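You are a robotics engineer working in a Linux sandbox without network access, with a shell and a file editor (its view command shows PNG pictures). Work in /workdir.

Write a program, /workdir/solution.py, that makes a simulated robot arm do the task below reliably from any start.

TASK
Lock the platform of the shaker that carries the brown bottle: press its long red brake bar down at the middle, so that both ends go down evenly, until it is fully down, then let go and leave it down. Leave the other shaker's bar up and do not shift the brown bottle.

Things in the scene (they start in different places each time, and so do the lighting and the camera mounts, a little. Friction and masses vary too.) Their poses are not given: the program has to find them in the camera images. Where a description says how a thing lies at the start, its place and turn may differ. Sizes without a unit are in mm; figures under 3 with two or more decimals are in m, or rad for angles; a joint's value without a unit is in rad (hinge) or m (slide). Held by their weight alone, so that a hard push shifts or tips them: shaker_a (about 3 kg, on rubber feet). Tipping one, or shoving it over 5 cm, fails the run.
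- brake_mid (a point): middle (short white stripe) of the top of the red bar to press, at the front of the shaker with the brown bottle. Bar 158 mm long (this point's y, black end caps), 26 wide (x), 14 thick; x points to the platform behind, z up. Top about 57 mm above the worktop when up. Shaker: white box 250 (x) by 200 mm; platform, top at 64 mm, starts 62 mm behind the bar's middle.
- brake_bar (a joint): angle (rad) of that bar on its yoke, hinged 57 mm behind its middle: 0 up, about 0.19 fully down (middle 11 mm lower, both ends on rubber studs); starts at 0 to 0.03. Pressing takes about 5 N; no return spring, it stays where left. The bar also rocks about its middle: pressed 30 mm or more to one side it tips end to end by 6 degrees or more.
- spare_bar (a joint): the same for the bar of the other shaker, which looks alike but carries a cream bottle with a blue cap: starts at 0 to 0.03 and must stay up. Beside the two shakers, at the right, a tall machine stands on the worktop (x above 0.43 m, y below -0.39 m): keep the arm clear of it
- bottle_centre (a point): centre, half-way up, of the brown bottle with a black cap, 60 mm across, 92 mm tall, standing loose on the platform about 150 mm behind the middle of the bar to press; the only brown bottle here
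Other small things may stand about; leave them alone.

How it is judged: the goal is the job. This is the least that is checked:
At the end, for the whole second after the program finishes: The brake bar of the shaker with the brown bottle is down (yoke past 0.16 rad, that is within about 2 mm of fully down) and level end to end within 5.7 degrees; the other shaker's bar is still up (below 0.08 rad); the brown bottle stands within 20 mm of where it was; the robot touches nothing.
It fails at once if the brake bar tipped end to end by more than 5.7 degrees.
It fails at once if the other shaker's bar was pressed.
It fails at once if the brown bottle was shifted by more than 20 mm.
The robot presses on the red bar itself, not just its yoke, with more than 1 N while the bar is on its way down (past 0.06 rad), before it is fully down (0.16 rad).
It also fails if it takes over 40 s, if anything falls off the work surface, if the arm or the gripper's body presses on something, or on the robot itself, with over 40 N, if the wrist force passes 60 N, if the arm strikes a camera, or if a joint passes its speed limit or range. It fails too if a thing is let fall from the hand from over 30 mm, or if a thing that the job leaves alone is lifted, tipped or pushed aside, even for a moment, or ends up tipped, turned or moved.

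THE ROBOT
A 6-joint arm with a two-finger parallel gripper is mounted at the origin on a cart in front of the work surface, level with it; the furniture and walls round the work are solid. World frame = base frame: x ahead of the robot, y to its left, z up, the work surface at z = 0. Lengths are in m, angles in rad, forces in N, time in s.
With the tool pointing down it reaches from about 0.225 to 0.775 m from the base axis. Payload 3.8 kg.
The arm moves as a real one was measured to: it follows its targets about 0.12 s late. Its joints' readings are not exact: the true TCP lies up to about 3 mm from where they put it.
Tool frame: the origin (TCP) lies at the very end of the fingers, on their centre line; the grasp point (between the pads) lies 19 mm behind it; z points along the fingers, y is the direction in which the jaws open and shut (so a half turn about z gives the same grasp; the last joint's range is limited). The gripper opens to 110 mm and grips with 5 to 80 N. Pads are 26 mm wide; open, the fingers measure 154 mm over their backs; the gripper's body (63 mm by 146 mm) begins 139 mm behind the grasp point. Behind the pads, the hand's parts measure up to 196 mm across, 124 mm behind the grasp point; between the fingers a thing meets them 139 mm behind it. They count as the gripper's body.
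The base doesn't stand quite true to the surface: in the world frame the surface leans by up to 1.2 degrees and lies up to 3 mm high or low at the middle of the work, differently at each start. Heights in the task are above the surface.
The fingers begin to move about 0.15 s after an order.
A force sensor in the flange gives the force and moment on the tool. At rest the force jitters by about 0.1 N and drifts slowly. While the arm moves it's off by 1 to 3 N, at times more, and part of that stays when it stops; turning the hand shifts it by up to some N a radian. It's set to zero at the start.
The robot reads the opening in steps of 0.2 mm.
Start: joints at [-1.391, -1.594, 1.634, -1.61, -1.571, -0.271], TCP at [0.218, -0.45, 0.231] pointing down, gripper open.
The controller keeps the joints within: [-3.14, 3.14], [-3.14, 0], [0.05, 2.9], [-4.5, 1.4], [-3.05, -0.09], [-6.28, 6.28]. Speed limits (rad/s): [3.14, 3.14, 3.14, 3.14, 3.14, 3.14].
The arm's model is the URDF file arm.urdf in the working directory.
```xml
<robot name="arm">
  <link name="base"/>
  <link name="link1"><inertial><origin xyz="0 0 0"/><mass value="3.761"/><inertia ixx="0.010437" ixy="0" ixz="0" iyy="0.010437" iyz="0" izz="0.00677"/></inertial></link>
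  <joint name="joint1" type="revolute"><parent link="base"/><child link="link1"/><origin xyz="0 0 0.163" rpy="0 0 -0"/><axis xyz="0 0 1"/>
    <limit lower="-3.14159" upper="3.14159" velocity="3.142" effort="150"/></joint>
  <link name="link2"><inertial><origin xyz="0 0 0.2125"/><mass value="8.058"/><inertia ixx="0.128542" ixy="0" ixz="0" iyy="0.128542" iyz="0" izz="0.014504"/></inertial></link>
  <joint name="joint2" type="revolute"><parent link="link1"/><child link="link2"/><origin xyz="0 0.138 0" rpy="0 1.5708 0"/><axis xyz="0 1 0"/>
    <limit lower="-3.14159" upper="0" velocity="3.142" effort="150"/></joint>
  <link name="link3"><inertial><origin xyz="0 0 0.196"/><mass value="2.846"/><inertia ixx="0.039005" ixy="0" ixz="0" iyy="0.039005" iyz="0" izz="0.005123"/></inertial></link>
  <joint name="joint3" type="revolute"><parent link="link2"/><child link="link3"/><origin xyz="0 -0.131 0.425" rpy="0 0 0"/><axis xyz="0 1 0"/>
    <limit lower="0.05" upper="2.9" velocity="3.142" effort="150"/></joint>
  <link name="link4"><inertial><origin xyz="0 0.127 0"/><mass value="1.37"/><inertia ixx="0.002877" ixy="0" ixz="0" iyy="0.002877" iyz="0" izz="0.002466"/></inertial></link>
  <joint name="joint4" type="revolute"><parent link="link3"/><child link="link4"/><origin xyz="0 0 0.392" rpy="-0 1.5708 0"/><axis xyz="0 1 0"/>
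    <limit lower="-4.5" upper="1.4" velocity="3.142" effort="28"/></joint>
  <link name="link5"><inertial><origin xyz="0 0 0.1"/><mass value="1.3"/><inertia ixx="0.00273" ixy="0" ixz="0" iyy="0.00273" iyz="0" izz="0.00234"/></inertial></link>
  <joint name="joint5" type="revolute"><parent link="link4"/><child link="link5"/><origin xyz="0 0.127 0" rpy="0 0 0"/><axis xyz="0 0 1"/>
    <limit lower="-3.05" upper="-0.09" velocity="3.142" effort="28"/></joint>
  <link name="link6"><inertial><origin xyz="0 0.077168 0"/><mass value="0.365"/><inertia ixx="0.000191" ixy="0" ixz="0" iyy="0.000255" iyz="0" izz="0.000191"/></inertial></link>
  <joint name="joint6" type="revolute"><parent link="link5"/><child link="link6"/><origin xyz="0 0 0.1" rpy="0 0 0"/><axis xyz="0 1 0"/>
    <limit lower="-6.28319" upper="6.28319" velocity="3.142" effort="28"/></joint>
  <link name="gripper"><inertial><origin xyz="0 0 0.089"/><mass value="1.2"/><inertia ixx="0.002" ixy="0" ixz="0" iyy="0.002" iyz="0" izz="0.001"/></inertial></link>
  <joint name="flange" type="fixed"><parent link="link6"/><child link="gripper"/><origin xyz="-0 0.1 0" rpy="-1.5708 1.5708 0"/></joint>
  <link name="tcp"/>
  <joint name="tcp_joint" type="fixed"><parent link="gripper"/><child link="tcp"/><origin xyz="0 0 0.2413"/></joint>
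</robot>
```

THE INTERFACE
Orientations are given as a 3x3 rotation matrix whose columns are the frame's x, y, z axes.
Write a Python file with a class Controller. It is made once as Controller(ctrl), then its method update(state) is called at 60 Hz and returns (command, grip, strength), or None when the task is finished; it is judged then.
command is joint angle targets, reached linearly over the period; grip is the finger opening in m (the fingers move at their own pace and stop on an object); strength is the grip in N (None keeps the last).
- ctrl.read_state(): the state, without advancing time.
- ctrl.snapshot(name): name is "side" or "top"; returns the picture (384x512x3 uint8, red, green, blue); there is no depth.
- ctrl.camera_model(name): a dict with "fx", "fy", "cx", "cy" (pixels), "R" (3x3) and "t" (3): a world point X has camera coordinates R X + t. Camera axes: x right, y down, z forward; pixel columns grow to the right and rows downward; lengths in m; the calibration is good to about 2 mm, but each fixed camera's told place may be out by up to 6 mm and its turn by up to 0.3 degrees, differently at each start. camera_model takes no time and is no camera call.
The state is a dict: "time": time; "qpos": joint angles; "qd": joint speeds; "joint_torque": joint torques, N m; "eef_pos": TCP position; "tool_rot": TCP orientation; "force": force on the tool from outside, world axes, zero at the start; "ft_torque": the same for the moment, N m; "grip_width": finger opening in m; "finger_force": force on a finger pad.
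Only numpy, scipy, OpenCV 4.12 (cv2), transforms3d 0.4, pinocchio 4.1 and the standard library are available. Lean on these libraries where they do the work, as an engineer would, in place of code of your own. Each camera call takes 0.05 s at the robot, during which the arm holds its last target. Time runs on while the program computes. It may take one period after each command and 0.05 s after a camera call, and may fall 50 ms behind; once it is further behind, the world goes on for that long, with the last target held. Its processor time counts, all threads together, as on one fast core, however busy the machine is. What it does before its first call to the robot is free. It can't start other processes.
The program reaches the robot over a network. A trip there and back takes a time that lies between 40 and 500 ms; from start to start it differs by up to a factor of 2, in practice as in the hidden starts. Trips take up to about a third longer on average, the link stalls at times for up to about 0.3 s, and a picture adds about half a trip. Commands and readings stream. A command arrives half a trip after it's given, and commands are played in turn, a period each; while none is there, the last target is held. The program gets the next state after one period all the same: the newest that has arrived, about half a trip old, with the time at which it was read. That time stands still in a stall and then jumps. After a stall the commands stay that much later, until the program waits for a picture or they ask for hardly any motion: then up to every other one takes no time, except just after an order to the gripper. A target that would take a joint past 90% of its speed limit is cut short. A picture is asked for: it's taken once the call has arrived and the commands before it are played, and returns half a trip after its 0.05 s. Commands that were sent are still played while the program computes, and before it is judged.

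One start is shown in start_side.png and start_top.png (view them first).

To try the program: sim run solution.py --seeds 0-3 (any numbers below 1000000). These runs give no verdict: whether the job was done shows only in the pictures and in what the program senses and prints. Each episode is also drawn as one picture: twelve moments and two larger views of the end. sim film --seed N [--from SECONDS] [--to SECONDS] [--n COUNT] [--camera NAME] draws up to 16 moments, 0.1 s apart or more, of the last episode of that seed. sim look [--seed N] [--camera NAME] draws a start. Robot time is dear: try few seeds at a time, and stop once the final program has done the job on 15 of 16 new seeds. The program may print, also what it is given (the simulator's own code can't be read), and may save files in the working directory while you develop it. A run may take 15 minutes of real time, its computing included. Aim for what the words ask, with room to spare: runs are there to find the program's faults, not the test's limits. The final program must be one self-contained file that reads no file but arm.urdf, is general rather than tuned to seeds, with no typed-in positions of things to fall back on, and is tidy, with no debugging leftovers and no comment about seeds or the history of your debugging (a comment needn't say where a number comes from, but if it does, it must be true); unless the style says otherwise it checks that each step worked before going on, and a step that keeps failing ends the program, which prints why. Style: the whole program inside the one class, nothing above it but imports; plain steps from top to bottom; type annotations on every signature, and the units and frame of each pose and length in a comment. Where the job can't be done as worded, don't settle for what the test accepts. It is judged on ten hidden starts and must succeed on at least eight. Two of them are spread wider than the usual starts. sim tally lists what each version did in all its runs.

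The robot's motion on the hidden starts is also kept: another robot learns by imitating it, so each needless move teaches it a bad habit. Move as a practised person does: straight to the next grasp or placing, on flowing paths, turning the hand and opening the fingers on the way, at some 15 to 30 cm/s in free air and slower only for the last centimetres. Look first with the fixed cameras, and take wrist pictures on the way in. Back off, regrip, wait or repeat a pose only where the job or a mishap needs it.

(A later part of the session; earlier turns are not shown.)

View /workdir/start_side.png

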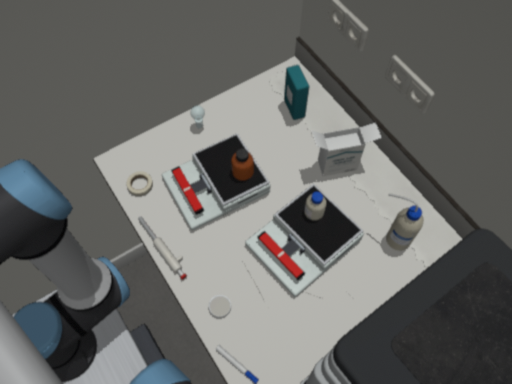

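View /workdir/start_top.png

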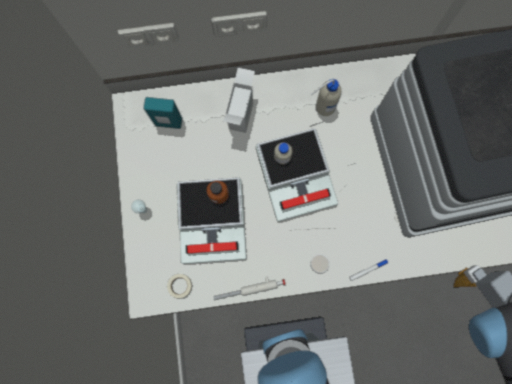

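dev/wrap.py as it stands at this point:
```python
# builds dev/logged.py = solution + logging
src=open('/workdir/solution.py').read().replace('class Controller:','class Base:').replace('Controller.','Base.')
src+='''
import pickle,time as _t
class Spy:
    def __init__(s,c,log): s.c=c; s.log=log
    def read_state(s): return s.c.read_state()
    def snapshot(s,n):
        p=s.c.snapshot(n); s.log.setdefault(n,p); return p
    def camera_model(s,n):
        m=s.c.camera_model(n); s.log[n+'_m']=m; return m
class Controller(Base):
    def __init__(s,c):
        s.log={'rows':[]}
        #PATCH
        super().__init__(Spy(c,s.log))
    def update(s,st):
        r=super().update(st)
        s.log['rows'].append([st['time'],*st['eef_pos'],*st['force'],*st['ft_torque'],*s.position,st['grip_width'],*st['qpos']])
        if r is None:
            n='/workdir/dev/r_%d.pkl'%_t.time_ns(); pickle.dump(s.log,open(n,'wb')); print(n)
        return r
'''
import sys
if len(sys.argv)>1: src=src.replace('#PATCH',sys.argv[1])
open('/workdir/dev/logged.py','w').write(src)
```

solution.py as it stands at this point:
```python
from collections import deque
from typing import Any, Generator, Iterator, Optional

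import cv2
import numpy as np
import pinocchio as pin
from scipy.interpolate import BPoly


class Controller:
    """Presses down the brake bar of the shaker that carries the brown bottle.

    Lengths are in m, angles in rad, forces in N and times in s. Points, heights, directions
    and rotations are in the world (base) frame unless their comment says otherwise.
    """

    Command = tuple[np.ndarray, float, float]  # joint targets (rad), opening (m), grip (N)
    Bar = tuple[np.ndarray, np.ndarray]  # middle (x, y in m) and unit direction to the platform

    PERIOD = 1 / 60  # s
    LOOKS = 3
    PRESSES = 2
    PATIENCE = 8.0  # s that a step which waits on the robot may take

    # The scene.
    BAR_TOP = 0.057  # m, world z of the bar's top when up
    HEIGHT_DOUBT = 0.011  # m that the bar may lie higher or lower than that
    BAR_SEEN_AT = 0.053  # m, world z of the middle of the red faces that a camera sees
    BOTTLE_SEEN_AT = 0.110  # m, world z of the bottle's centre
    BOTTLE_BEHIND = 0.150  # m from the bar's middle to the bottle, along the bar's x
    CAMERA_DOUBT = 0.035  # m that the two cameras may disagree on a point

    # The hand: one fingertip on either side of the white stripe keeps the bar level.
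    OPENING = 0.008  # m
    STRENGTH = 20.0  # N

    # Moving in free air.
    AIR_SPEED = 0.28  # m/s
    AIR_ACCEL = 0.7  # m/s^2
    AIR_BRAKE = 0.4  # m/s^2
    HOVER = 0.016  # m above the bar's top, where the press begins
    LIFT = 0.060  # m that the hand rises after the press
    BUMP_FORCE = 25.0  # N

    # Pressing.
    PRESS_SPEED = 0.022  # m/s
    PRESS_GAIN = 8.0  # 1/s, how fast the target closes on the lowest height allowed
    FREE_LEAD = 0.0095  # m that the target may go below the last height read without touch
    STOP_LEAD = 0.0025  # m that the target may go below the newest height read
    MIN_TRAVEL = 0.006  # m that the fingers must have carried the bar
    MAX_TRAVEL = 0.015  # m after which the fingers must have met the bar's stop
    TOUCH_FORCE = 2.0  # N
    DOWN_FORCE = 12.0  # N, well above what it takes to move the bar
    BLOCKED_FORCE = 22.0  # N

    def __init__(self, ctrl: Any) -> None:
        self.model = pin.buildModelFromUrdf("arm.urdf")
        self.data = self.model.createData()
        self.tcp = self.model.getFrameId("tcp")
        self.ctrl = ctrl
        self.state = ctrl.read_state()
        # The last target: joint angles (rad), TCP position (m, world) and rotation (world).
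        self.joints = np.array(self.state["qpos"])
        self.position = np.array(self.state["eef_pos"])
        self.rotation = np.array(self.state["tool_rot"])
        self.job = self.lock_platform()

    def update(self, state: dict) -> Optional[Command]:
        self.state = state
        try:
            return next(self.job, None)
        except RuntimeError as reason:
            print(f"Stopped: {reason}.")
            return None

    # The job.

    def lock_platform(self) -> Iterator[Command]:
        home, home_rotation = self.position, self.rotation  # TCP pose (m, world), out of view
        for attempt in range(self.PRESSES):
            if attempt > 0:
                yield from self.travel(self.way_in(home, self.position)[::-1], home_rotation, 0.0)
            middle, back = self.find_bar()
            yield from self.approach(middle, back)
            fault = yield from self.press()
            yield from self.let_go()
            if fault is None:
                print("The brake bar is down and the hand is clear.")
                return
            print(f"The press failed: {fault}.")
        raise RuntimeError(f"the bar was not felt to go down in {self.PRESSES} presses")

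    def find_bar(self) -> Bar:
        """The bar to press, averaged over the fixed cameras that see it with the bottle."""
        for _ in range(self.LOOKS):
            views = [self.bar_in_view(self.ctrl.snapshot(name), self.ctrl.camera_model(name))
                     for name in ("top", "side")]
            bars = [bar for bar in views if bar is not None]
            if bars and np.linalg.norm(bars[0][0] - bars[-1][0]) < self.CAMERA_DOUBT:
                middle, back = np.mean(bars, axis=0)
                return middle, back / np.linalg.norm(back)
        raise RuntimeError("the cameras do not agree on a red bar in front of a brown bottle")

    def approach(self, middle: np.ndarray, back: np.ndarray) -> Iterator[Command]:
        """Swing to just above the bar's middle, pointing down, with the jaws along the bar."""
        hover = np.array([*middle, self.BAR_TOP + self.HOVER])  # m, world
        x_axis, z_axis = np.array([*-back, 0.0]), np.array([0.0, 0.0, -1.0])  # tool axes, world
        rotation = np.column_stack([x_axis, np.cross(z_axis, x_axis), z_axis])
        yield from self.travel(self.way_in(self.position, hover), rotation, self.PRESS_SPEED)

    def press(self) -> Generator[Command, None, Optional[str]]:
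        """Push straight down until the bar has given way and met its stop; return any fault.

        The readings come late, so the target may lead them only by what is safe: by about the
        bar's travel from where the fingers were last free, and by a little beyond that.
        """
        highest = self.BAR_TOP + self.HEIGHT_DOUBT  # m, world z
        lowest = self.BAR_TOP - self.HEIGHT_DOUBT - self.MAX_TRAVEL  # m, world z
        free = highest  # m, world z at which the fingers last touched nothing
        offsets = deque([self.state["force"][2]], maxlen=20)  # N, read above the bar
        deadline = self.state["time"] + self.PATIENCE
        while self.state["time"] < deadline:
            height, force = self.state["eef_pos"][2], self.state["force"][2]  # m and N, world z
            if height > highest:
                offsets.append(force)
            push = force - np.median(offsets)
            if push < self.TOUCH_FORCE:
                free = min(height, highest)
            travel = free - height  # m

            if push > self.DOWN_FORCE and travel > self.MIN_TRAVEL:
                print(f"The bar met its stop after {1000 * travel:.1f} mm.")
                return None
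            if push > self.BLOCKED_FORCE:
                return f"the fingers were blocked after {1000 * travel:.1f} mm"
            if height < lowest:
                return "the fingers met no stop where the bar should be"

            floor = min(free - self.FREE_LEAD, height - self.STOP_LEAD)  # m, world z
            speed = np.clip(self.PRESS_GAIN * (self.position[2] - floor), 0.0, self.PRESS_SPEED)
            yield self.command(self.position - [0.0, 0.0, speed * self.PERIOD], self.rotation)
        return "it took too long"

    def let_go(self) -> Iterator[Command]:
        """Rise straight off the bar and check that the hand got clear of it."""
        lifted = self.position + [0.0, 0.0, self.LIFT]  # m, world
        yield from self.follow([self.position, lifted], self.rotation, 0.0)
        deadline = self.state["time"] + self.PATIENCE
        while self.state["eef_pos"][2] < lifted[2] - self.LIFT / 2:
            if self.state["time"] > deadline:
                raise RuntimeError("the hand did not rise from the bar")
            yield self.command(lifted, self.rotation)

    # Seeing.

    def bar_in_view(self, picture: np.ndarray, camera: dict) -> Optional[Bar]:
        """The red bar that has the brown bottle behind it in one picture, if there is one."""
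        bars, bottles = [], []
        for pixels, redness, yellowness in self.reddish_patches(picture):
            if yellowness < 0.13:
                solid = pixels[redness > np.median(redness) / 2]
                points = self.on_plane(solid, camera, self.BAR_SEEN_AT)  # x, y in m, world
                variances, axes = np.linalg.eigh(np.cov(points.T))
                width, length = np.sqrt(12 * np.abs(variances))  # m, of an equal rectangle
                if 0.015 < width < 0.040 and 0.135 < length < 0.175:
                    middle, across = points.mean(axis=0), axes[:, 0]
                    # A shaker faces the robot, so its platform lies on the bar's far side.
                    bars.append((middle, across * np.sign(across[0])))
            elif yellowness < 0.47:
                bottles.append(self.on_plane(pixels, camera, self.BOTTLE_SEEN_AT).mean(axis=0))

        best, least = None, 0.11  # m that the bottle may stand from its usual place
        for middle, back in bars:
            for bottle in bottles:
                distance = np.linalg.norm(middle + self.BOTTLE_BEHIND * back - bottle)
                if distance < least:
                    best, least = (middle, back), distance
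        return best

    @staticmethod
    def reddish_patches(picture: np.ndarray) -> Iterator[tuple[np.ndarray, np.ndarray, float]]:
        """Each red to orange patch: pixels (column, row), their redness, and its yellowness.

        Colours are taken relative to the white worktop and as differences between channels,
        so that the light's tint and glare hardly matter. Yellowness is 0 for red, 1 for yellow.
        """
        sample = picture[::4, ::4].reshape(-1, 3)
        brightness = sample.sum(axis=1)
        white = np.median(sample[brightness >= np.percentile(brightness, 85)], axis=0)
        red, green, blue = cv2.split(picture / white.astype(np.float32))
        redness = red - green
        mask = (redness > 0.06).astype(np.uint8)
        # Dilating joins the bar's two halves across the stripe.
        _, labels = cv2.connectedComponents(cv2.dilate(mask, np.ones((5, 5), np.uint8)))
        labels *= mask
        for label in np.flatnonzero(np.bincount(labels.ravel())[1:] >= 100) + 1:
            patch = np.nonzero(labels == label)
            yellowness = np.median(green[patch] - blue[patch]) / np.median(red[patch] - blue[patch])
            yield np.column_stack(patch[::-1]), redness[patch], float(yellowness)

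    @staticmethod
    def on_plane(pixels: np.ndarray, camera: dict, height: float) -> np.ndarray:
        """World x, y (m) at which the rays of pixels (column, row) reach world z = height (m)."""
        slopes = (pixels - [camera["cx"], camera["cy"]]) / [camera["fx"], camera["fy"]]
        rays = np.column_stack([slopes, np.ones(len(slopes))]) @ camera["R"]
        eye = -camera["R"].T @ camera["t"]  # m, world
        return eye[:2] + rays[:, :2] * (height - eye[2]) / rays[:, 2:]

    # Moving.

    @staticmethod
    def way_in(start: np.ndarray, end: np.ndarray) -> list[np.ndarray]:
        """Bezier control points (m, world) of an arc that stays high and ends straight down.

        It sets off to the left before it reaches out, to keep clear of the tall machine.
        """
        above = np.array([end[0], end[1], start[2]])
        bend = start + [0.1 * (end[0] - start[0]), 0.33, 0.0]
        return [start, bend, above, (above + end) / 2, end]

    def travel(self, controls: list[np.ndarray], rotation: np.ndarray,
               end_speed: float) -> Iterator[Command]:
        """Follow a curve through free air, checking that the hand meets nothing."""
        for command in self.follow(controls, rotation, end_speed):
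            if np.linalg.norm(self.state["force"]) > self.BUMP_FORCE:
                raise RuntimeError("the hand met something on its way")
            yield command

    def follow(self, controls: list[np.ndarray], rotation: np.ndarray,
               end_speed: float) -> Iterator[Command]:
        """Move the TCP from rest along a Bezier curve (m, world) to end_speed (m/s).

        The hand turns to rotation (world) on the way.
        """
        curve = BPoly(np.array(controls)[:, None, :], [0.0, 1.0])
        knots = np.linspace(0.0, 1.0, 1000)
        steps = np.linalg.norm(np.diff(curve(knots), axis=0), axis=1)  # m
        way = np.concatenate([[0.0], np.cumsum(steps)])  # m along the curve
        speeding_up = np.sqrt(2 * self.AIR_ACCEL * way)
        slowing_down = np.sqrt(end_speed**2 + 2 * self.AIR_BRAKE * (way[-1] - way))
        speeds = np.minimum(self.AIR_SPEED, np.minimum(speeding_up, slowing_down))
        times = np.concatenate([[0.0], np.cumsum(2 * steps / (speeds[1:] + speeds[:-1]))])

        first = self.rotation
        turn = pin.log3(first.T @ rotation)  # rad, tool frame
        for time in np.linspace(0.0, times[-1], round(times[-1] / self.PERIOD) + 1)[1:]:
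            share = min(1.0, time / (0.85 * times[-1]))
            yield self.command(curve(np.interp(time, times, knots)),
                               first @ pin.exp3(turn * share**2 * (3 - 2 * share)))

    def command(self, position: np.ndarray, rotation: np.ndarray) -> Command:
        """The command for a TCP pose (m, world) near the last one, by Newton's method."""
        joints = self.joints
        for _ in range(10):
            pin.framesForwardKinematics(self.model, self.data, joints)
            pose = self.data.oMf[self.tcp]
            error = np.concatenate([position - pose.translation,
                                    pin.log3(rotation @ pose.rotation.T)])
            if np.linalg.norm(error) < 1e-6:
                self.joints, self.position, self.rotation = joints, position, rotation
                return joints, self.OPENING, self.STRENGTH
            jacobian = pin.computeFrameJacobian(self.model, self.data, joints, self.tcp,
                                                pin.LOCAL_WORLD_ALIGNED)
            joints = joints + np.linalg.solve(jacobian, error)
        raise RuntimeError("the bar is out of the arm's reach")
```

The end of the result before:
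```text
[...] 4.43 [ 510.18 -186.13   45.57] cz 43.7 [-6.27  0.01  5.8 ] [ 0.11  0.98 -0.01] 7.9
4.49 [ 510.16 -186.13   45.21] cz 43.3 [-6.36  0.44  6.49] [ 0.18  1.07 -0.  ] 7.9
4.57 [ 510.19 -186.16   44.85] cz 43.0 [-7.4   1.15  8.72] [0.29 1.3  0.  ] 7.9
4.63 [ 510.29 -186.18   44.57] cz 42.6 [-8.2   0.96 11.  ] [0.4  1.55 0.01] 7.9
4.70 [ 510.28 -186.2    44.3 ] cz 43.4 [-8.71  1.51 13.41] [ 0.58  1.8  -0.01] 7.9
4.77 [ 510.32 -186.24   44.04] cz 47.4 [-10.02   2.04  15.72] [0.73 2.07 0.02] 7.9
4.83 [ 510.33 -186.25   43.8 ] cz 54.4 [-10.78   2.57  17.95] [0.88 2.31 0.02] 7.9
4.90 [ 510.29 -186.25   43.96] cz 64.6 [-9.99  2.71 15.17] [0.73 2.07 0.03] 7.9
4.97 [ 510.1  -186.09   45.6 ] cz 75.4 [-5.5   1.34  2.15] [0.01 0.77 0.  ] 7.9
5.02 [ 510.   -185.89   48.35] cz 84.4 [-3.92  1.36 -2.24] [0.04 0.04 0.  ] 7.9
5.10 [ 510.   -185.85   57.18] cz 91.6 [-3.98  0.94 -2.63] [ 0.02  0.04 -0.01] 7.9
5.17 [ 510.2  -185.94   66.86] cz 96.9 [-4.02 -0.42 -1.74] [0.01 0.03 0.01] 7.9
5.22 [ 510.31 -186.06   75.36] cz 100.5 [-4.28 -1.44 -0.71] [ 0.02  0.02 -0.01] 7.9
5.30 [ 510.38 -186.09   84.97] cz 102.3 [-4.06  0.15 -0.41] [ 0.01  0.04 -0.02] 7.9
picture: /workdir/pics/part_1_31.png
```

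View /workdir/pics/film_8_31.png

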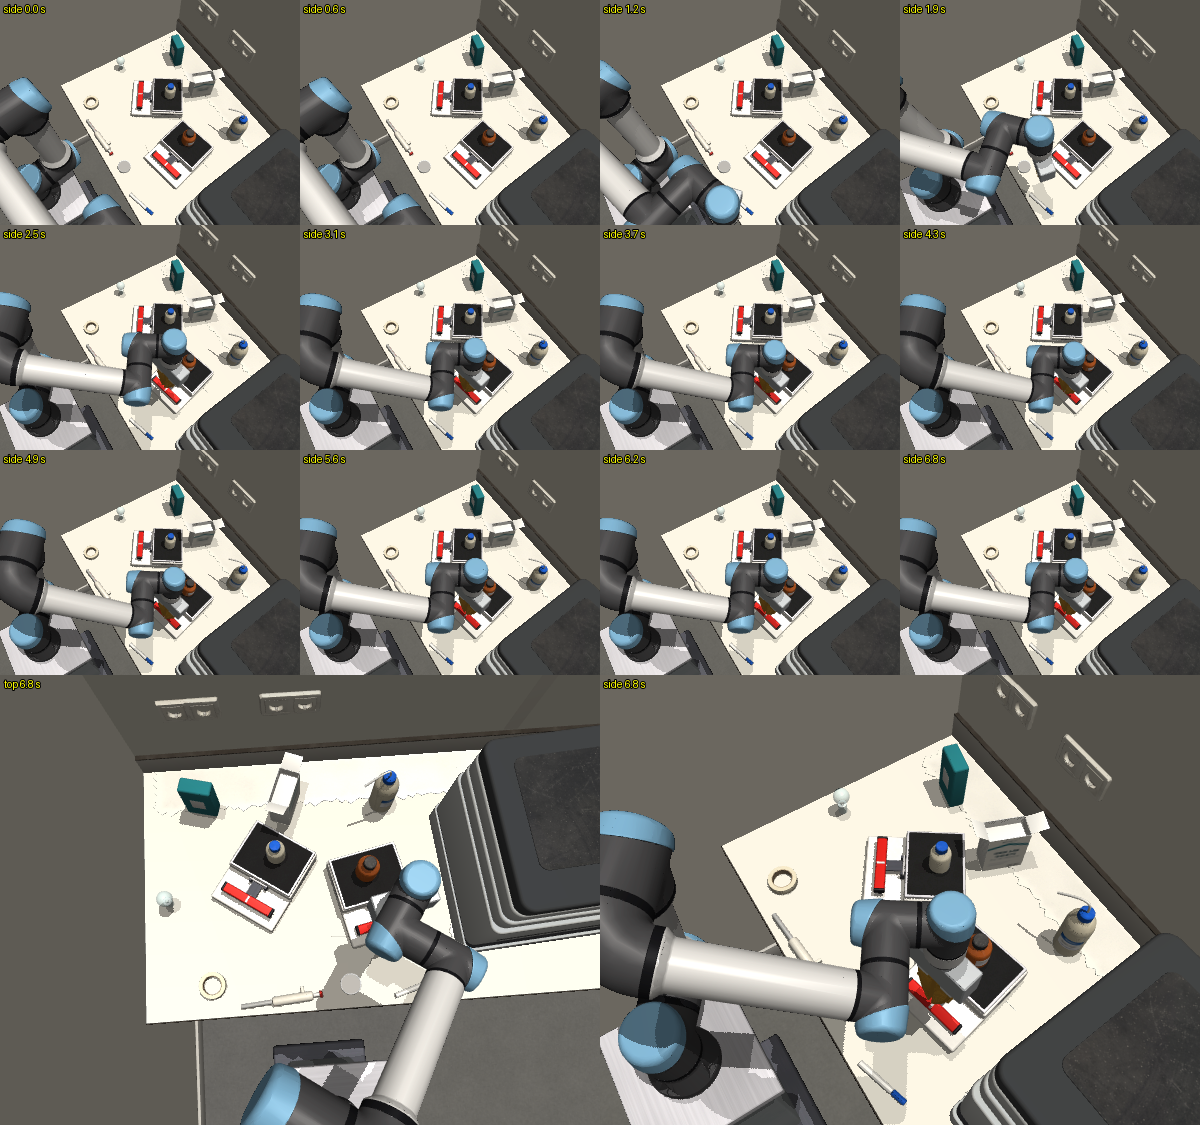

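```bash
cd /workdir; python3 dev/wrap.py; cat >> dev/logged.py <<'E'
    def lock_platform(s):
        h,r=s.position,s.rotation
        yield from super().lock_platform()
        yield from s.travel(s.way_in(h,s.position)[::-1],r,0.0)
        for i in range(15): yield s.command(h,r)
        for n in('top','side'): s.log[n+'2']=s.ctrl.snapshot(n)
E
sim run dev/logged.py --seeds 100-103 | grep -v drawn
cat > dev/after.py <<'E'
import sys,pickle,glob,numpy as np,cv2
sys.path.insert(0,'.')
from solution import Controller as C
np.set_printoptions(precision=1,suppress=True)
tiles=[]
for f in sorted(glob.glob('dev/r_*.pkl'))[-4:]:
    d=pickle.load(open(f,'rb')); print(f)
    def feats(p,m):
        o=[]
        for px,r,y in C.reddish_patches(p):
            if y>0.47: continue
            P=C.on_plane(px,m,0.053); c=np.average(P,0,r)
            if y<0.13:
                ax=np.linalg.eigh(np.cov(P.T))[1][:,1]; ax*=np.sign(ax[1]); s=(P-c)@ax
                o.append(('bar',c,[np.average(P[k],0,r[k]) for k in (s>0,s<0)]))
            else: o.append(('bottle',c,[c]))
        return o
    m=d['side_m']; eye=-m['R'].T@m['t']
    A,B=feats(d['side'],m),feats(d['side2'],m)
    for k,c,h in A:
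        k2,c2,h2=min(B,key=lambda b:np.linalg.norm(b[1]-c))
        g=(eye[:2]-c)/(eye[2]-.053)
        print('  ',k,np.round(c*1e3),'shift mm',(c2-c)*1e3,'as drop of halves',[round(float((b-a)@g/(g@g)*1e3),1) for a,b in zip(h,h2)] if k=='bar' else '')
E
python3 dev/after.py
```

```bash
cd /workdir; python3 -c "
import cv2
a=cv2.imread('pics/part_1_31.png');print(a.shape)
cv2.imwrite('dev/m.png',cv2.resize(cv2.hconcat([a[230:400,850:1030],a[680:850,250:430],a[680:850,850:1030]]) if a.shape[0]>800 else a,None,fx=3,fy=3,interpolation=cv2.INTER_CUBIC))"
```

View /workdir/dev/m.png

```text
seed 100: ran (11.96 s)
  peaks (forces smoothed over 0.04 s; joint_speed as a share of its limit): {'wrist_N': 19.18, 'joint_speed': 0.26}
  printed:
    The bar met its stop after 9.8 mm.
    The brake bar is down and the hand is clear.
    /workdir/dev/r_1799213468044313556.pkl
seed 101: ran (11.08 s)
  peaks (forces smoothed over 0.04 s; joint_speed as a share of its limit): {'wrist_N': 20.66, 'joint_speed': 0.24}
  printed:
    The bar met its stop after 10.0 mm.
    The brake bar is down and the hand is clear.
    /workdir/dev/r_1799213465884221167.pkl
seed 102: ran (12.35 s)
  peaks (forces smoothed over 0.04 s; joint_speed as a share of its limit): {'wrist_N': 19.48, 'joint_speed': 0.27}
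  printed:
    The bar met its stop after 9.9 mm.
    The brake bar is down and the hand is clear.
    /workdir/dev/r_1799213467076419839.pkl
seed 103: ran (11.22 s)
  peaks (forces smoothed over 0.04 s; joint_speed as a share of its limit): {'wrist_N': 21.25, 'joint_speed': 0.24}
  printed:
    The bar met its stop after 11.3 mm.
    The brake bar is down and the hand is clear.
    /workdir/dev/r_1799213466361148910.pkl
4 run
dev/r_1799213465884221167.pkl
   bar [491. 188.] shift mm [-0.  0.] as drop of halves [-0.0, -0.0]
   bottle [ 713. -113.] shift mm [ 0.1 -0. ] as drop of halves 
   bar [ 552. -144.] shift mm [-1.8 -2.7] as drop of halves [9.3, 8.2]
dev/r_1799213466361148910.pkl
   bar [569. 171.] shift mm [-0.  0.] as drop of halves [0.0, 0.0]
   bottle [ 685. -142.] shift mm [-0.1  0. ] as drop of halves 
   bar [ 523. -153.] shift mm [-2.  -2.3] as drop of halves [10.0, 9.0]
dev/r_1799213467076419839.pkl
   bar [555. 206.] shift mm [-2.  -5.8] as drop of halves [10.8, 9.4]
   bottle [682. 135.] shift mm [-0.2  0.1] as drop of halves 
   bar [ 547. -108.] shift mm [0. 0.] as drop of halves [-0.0, -0.0]
dev/r_1799213468044313556.pkl
   bottle [735. 147.] shift mm [-0.1  0. ] as drop of halves 
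   bar [577. 176.] shift mm [-2.4 -5.1] as drop of halves [10.9, 9.5]
   bar [ 449. -156.] shift mm [ 0. -0.] as drop of halves [-0.0, 0.0]
```

```text
(900, 1200, 3)
```

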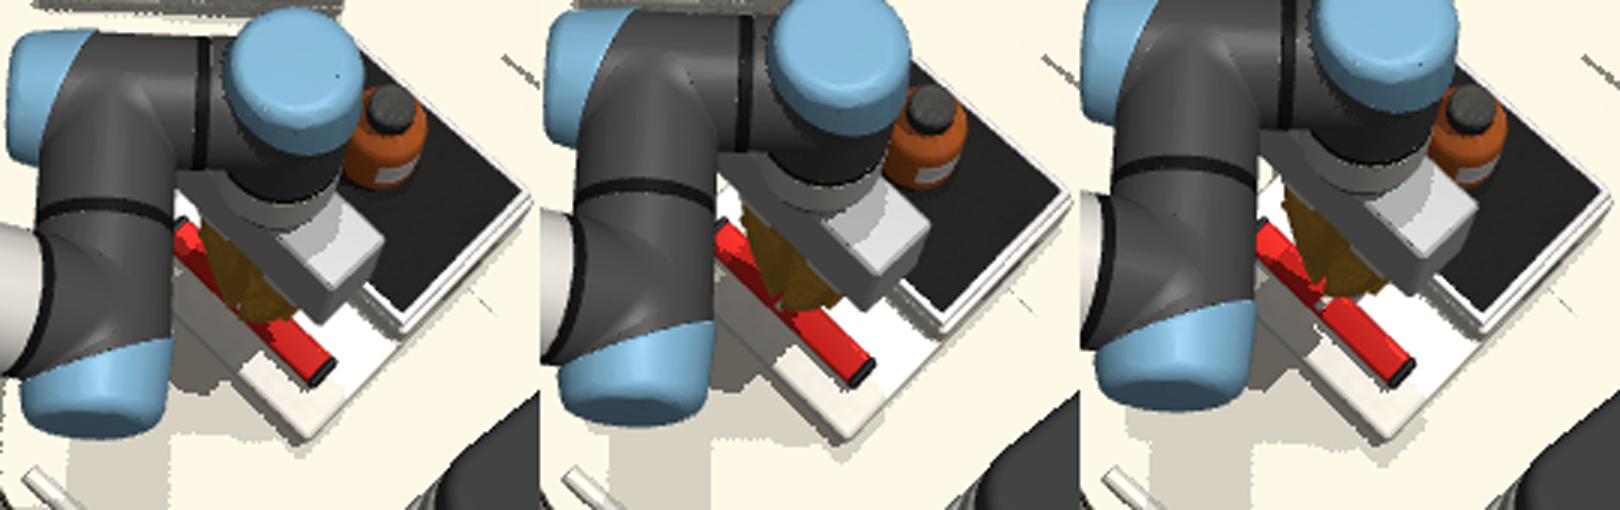

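```bash
cd /workdir; python3 - <<'E'
s=open('solution.py').read()
s=s.replace("""rotation, self.PRESS_SPEED)

""","""rotation, self.PRESS_SPEED)
        if abs(self.state["grip_width"] - self.OPENING) > self.TOLERANCE:
            raise RuntimeError("the fingers did not close")

""")
s=s.replace("""    BUMP_FORCE = 25.0  # N
""","""    BUMP_FORCE = 25.0  # N
    TOLERANCE = 0.005  # m that the TCP or the opening may differ from its target
""")
s=s.replace("""                offsets.append(force)
""","""                offsets.append(force)
            elif np.linalg.norm(self.state["eef_pos"][:2] - self.position[:2]) > self.TOLERANCE:
                return "the hand is not over the bar's middle"
""")
s=s.replace("travel = free - height  # m","stroke = free - height  # m").replace("travel > self.MIN_TRAVEL","stroke > self.MIN_STROKE").replace("1000 * travel","1000 * stroke").replace("MIN_TRAVEL","MIN_STROKE").replace("MAX_TRAVEL","MAX_STROKE").replace("bar's travel","bar's stroke")
open('solution.py','w').write(s)
E
sim run solution.py --seeds 200-207
```

```text
seed 200: ran (7.97 s)
  peaks (forces smoothed over 0.04 s; joint_speed as a share of its limit): {'wrist_N': 19.14, 'joint_speed': 0.28}
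  printed:
    The bar met its stop after 10.8 mm.
    The brake bar is down and the hand is clear.
seed 201: ran (8.21 s)
  peaks (forces smoothed over 0.04 s; joint_speed as a share of its limit): {'wrist_N': 24.29, 'joint_speed': 0.29}
  printed:
    The bar met its stop after 10.5 mm.
    The brake bar is down and the hand is clear.
seed 202: ran (8.54 s)
  peaks (forces smoothed over 0.04 s; joint_speed as a share of its limit): {'wrist_N': 20.76, 'joint_speed': 0.27}
  printed:
    The bar met its stop after 10.0 mm.
    The brake bar is down and the hand is clear.
seed 203: ran (8.43 s)
  peaks (forces smoothed over 0.04 s; joint_speed as a share of its limit): {'wrist_N': 18.97, 'joint_speed': 0.27}
  printed:
    The bar met its stop after 10.2 mm.
    The brake bar is down and the hand is clear.
seed 204: ran (8.25 s)
  peaks (forces smoothed over 0.04 s; joint_speed as a share of its limit): {'wrist_N': 20.42, 'joint_speed': 0.27}
  printed:
    The bar met its stop after 9.7 mm.
    The brake bar is down and the hand is clear.
seed 205: ran (8.31 s)
  peaks (forces smoothed over 0.04 s; joint_speed as a share of its limit): {'wrist_N': 22.81, 'joint_speed': 0.27}
  printed:
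    The bar met its stop after 9.6 mm.
    The brake bar is down and the hand is clear.
seed 206: ran (8.35 s)
  peaks (forces smoothed over 0.04 s; joint_speed as a share of its limit): {'wrist_N': 17.77, 'joint_speed': 0.27}
  printed:
    The bar met its stop after 10.0 mm.
    The brake bar is down and the hand is clear.
seed 207: ran (8.61 s)
  peaks (forces smoothed over 0.04 s; joint_speed as a share of its limit): {'wrist_N': 22.86, 'joint_speed': 0.32}
  printed:
    The bar met its stop after 11.1 mm.
    The brake bar is down and the hand is clear.
seed 200 drawn, picture: /workdir/pics/film_20_200.png
seed 201 drawn, picture: /workdir/pics/film_20_201.png
seed 202 drawn, picture: /workdir/pics/film_20_202.png
seed 203 drawn, picture: /workdir/pics/film_20_203.png
seed 204 drawn, picture: /workdir/pics/film_20_204.png
seed 205 drawn, picture: /workdir/pics/film_20_205.png
seed 206 drawn, picture: /workdir/pics/film_20_206.png
seed 207 drawn, picture: /workdir/pics/film_20_207.png
8 run
```

```bash
cd /workdir; sim run solution.py --seeds 208-215 | grep -v drawn; python3 - <<'E'
import cv2,glob,numpy as np
for name,seeds in(('a',range(200,208)),('b',range(208,216))):
    T=[]
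    for s in seeds:
        a=cv2.imread(glob.glob('pics/film_*_%d.png'%s)[0])
        t=np.hstack([cv2.resize(a[0:225,0:300],(450,338)),cv2.resize(a[675:,600:],(450,338))]); cv2.putText(t,str(s),(5,40),0,.8,(0,255,255),2); T.append(t)
    cv2.imwrite('dev/%s.png'%name,np.vstack([np.hstack(T[i:i+2]) for i in range(0,8,2)]))
E
sim tally
```

View /workdir/dev/a.png

View /workdir/dev/b.png

```text
seed 208: ran (8.19 s)
  peaks (forces smoothed over 0.04 s; joint_speed as a share of its limit): {'wrist_N': 18.33, 'joint_speed': 0.26}
  printed:
    The bar met its stop after 10.3 mm.
    The brake bar is down and the hand is clear.
seed 209: ran (6.66 s)
  peaks (forces smoothed over 0.04 s; joint_speed as a share of its limit): {'wrist_N': 23.98, 'joint_speed': 0.26}
  printed:
    The bar met its stop after 10.0 mm.
    The brake bar is down and the hand is clear.
seed 210: ran (7.62 s)
  peaks (forces smoothed over 0.04 s; joint_speed as a share of its limit): {'wrist_N': 21.94, 'joint_speed': 0.24}
  printed:
    The bar met its stop after 10.0 mm.
    The brake bar is down and the hand is clear.
seed 211: ran (8.81 s)
  peaks (forces smoothed over 0.04 s; joint_speed as a share of its limit): {'wrist_N': 20.5, 'joint_speed': 0.27}
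  printed:
    The bar met its stop after 11.3 mm.
    The brake bar is down and the hand is clear.
seed 212: ran (7.61 s)
  peaks (forces smoothed over 0.04 s; joint_speed as a share of its limit): {'wrist_N': 20.93, 'joint_speed': 0.23}
  printed:
    The bar met its stop after 12.2 mm.
    The brake bar is down and the hand is clear.
seed 213: ran (7.71 s)
  peaks (forces smoothed over 0.04 s; joint_speed as a share of its limit): {'wrist_N': 22.49, 'joint_speed': 0.25}
  printed:
    The bar met its stop after 12.1 mm.
    The brake bar is down and the hand is clear.
seed 214: ran (8.12 s)
  peaks (forces smoothed over 0.04 s; joint_speed as a share of its limit): {'wrist_N': 20.5, 'joint_speed': 0.27}
  printed:
    The bar met its stop after 10.6 mm.
    The brake bar is down and the hand is clear.
seed 215: ran (7.28 s)
  peaks (forces smoothed over 0.04 s; joint_speed as a share of its limit): {'wrist_N': 20.15, 'joint_speed': 0.27}
  printed:
    The bar met its stop after 10.9 mm.
    The brake bar is down and the hand is clear.
8 run
version 1, dev/probe.py: 4 runs, on seeds 0-3; peak wrist force 0 N, highest fall 0 mm, largest shift of a thing to be left alone 0 mm
version 2, dev/logged.py: 2 runs, on seeds 2-3; peak wrist force 30 N, highest fall 0 mm, largest shift of a thing to be left alone 0 mm
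version 3, dev/logged.py: 2 runs, on seeds 20,31; peak wrist force 23 N, highest fall 0 mm, largest shift of a thing to be left alone 0 mm
version 4, dev/logged.py: 4 runs, on seeds 100-103; peak wrist force 21 N, highest fall 0 mm, largest shift of a thing to be left alone 0 mm
version 5, solution.py as it stands: 16 runs, on seeds 200-215; peak wrist force 24 N, highest fall 0 mm, largest shift of a thing to be left alone 0 mm
```

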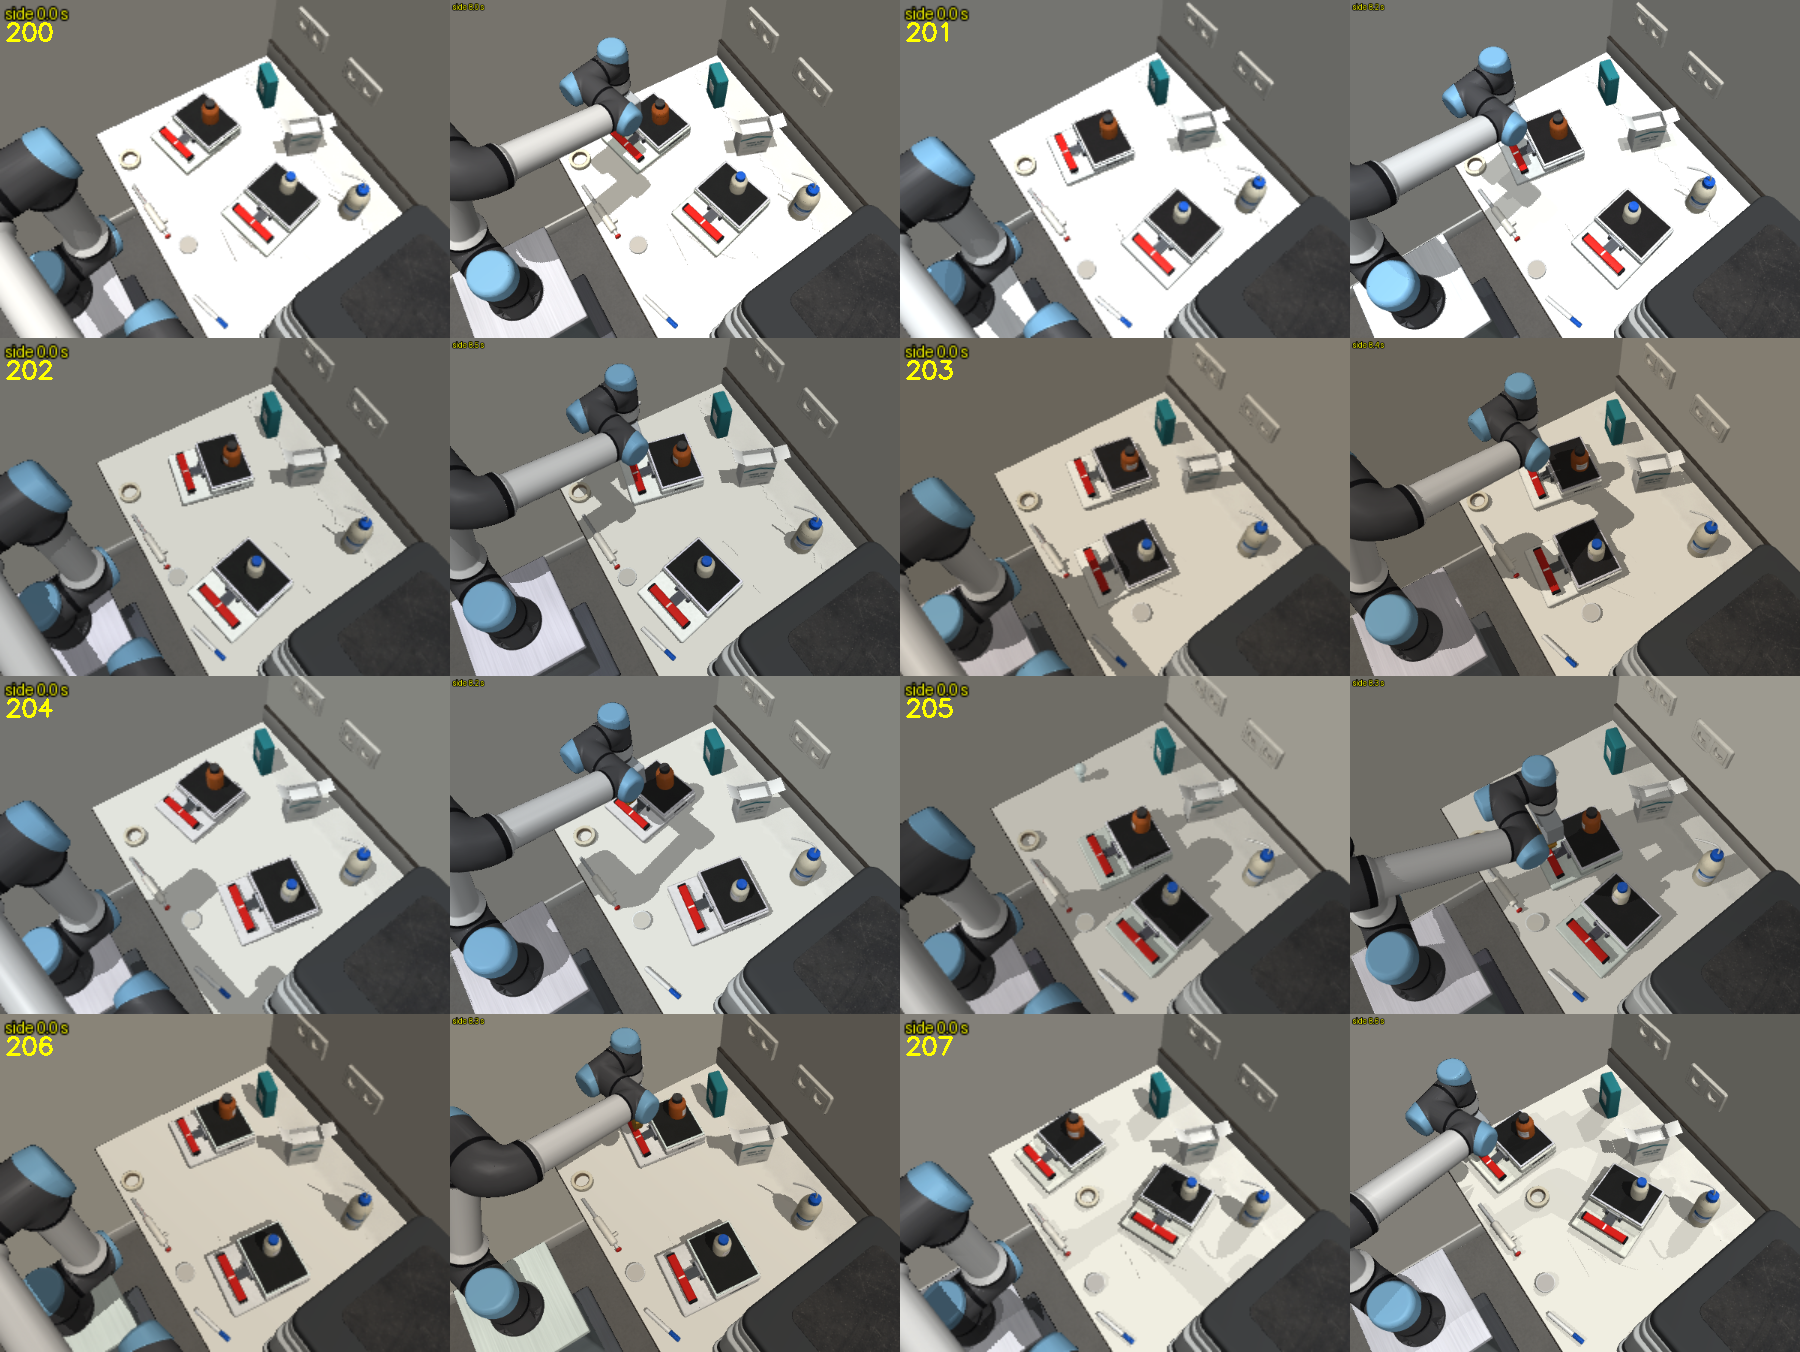

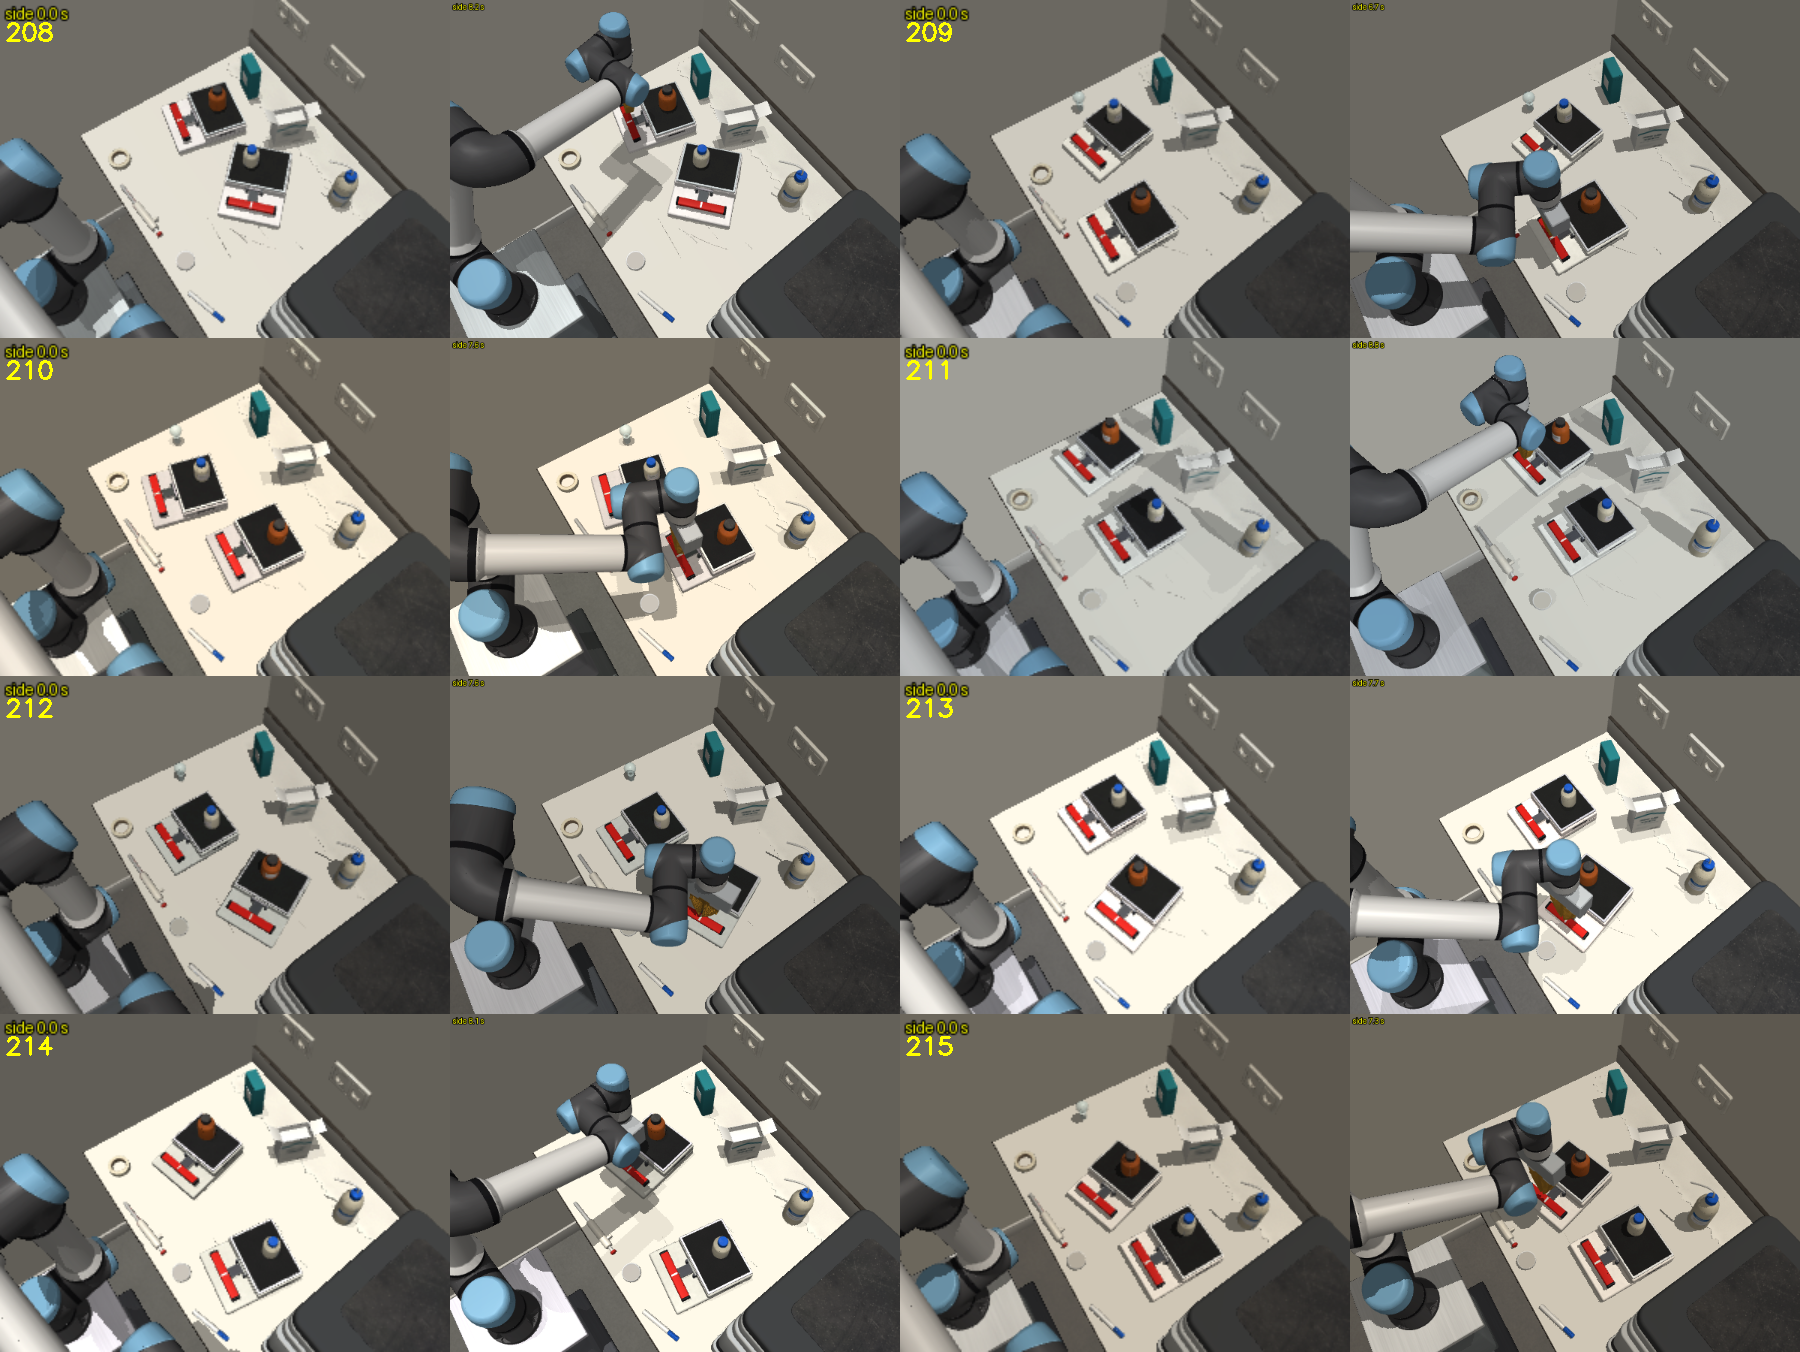

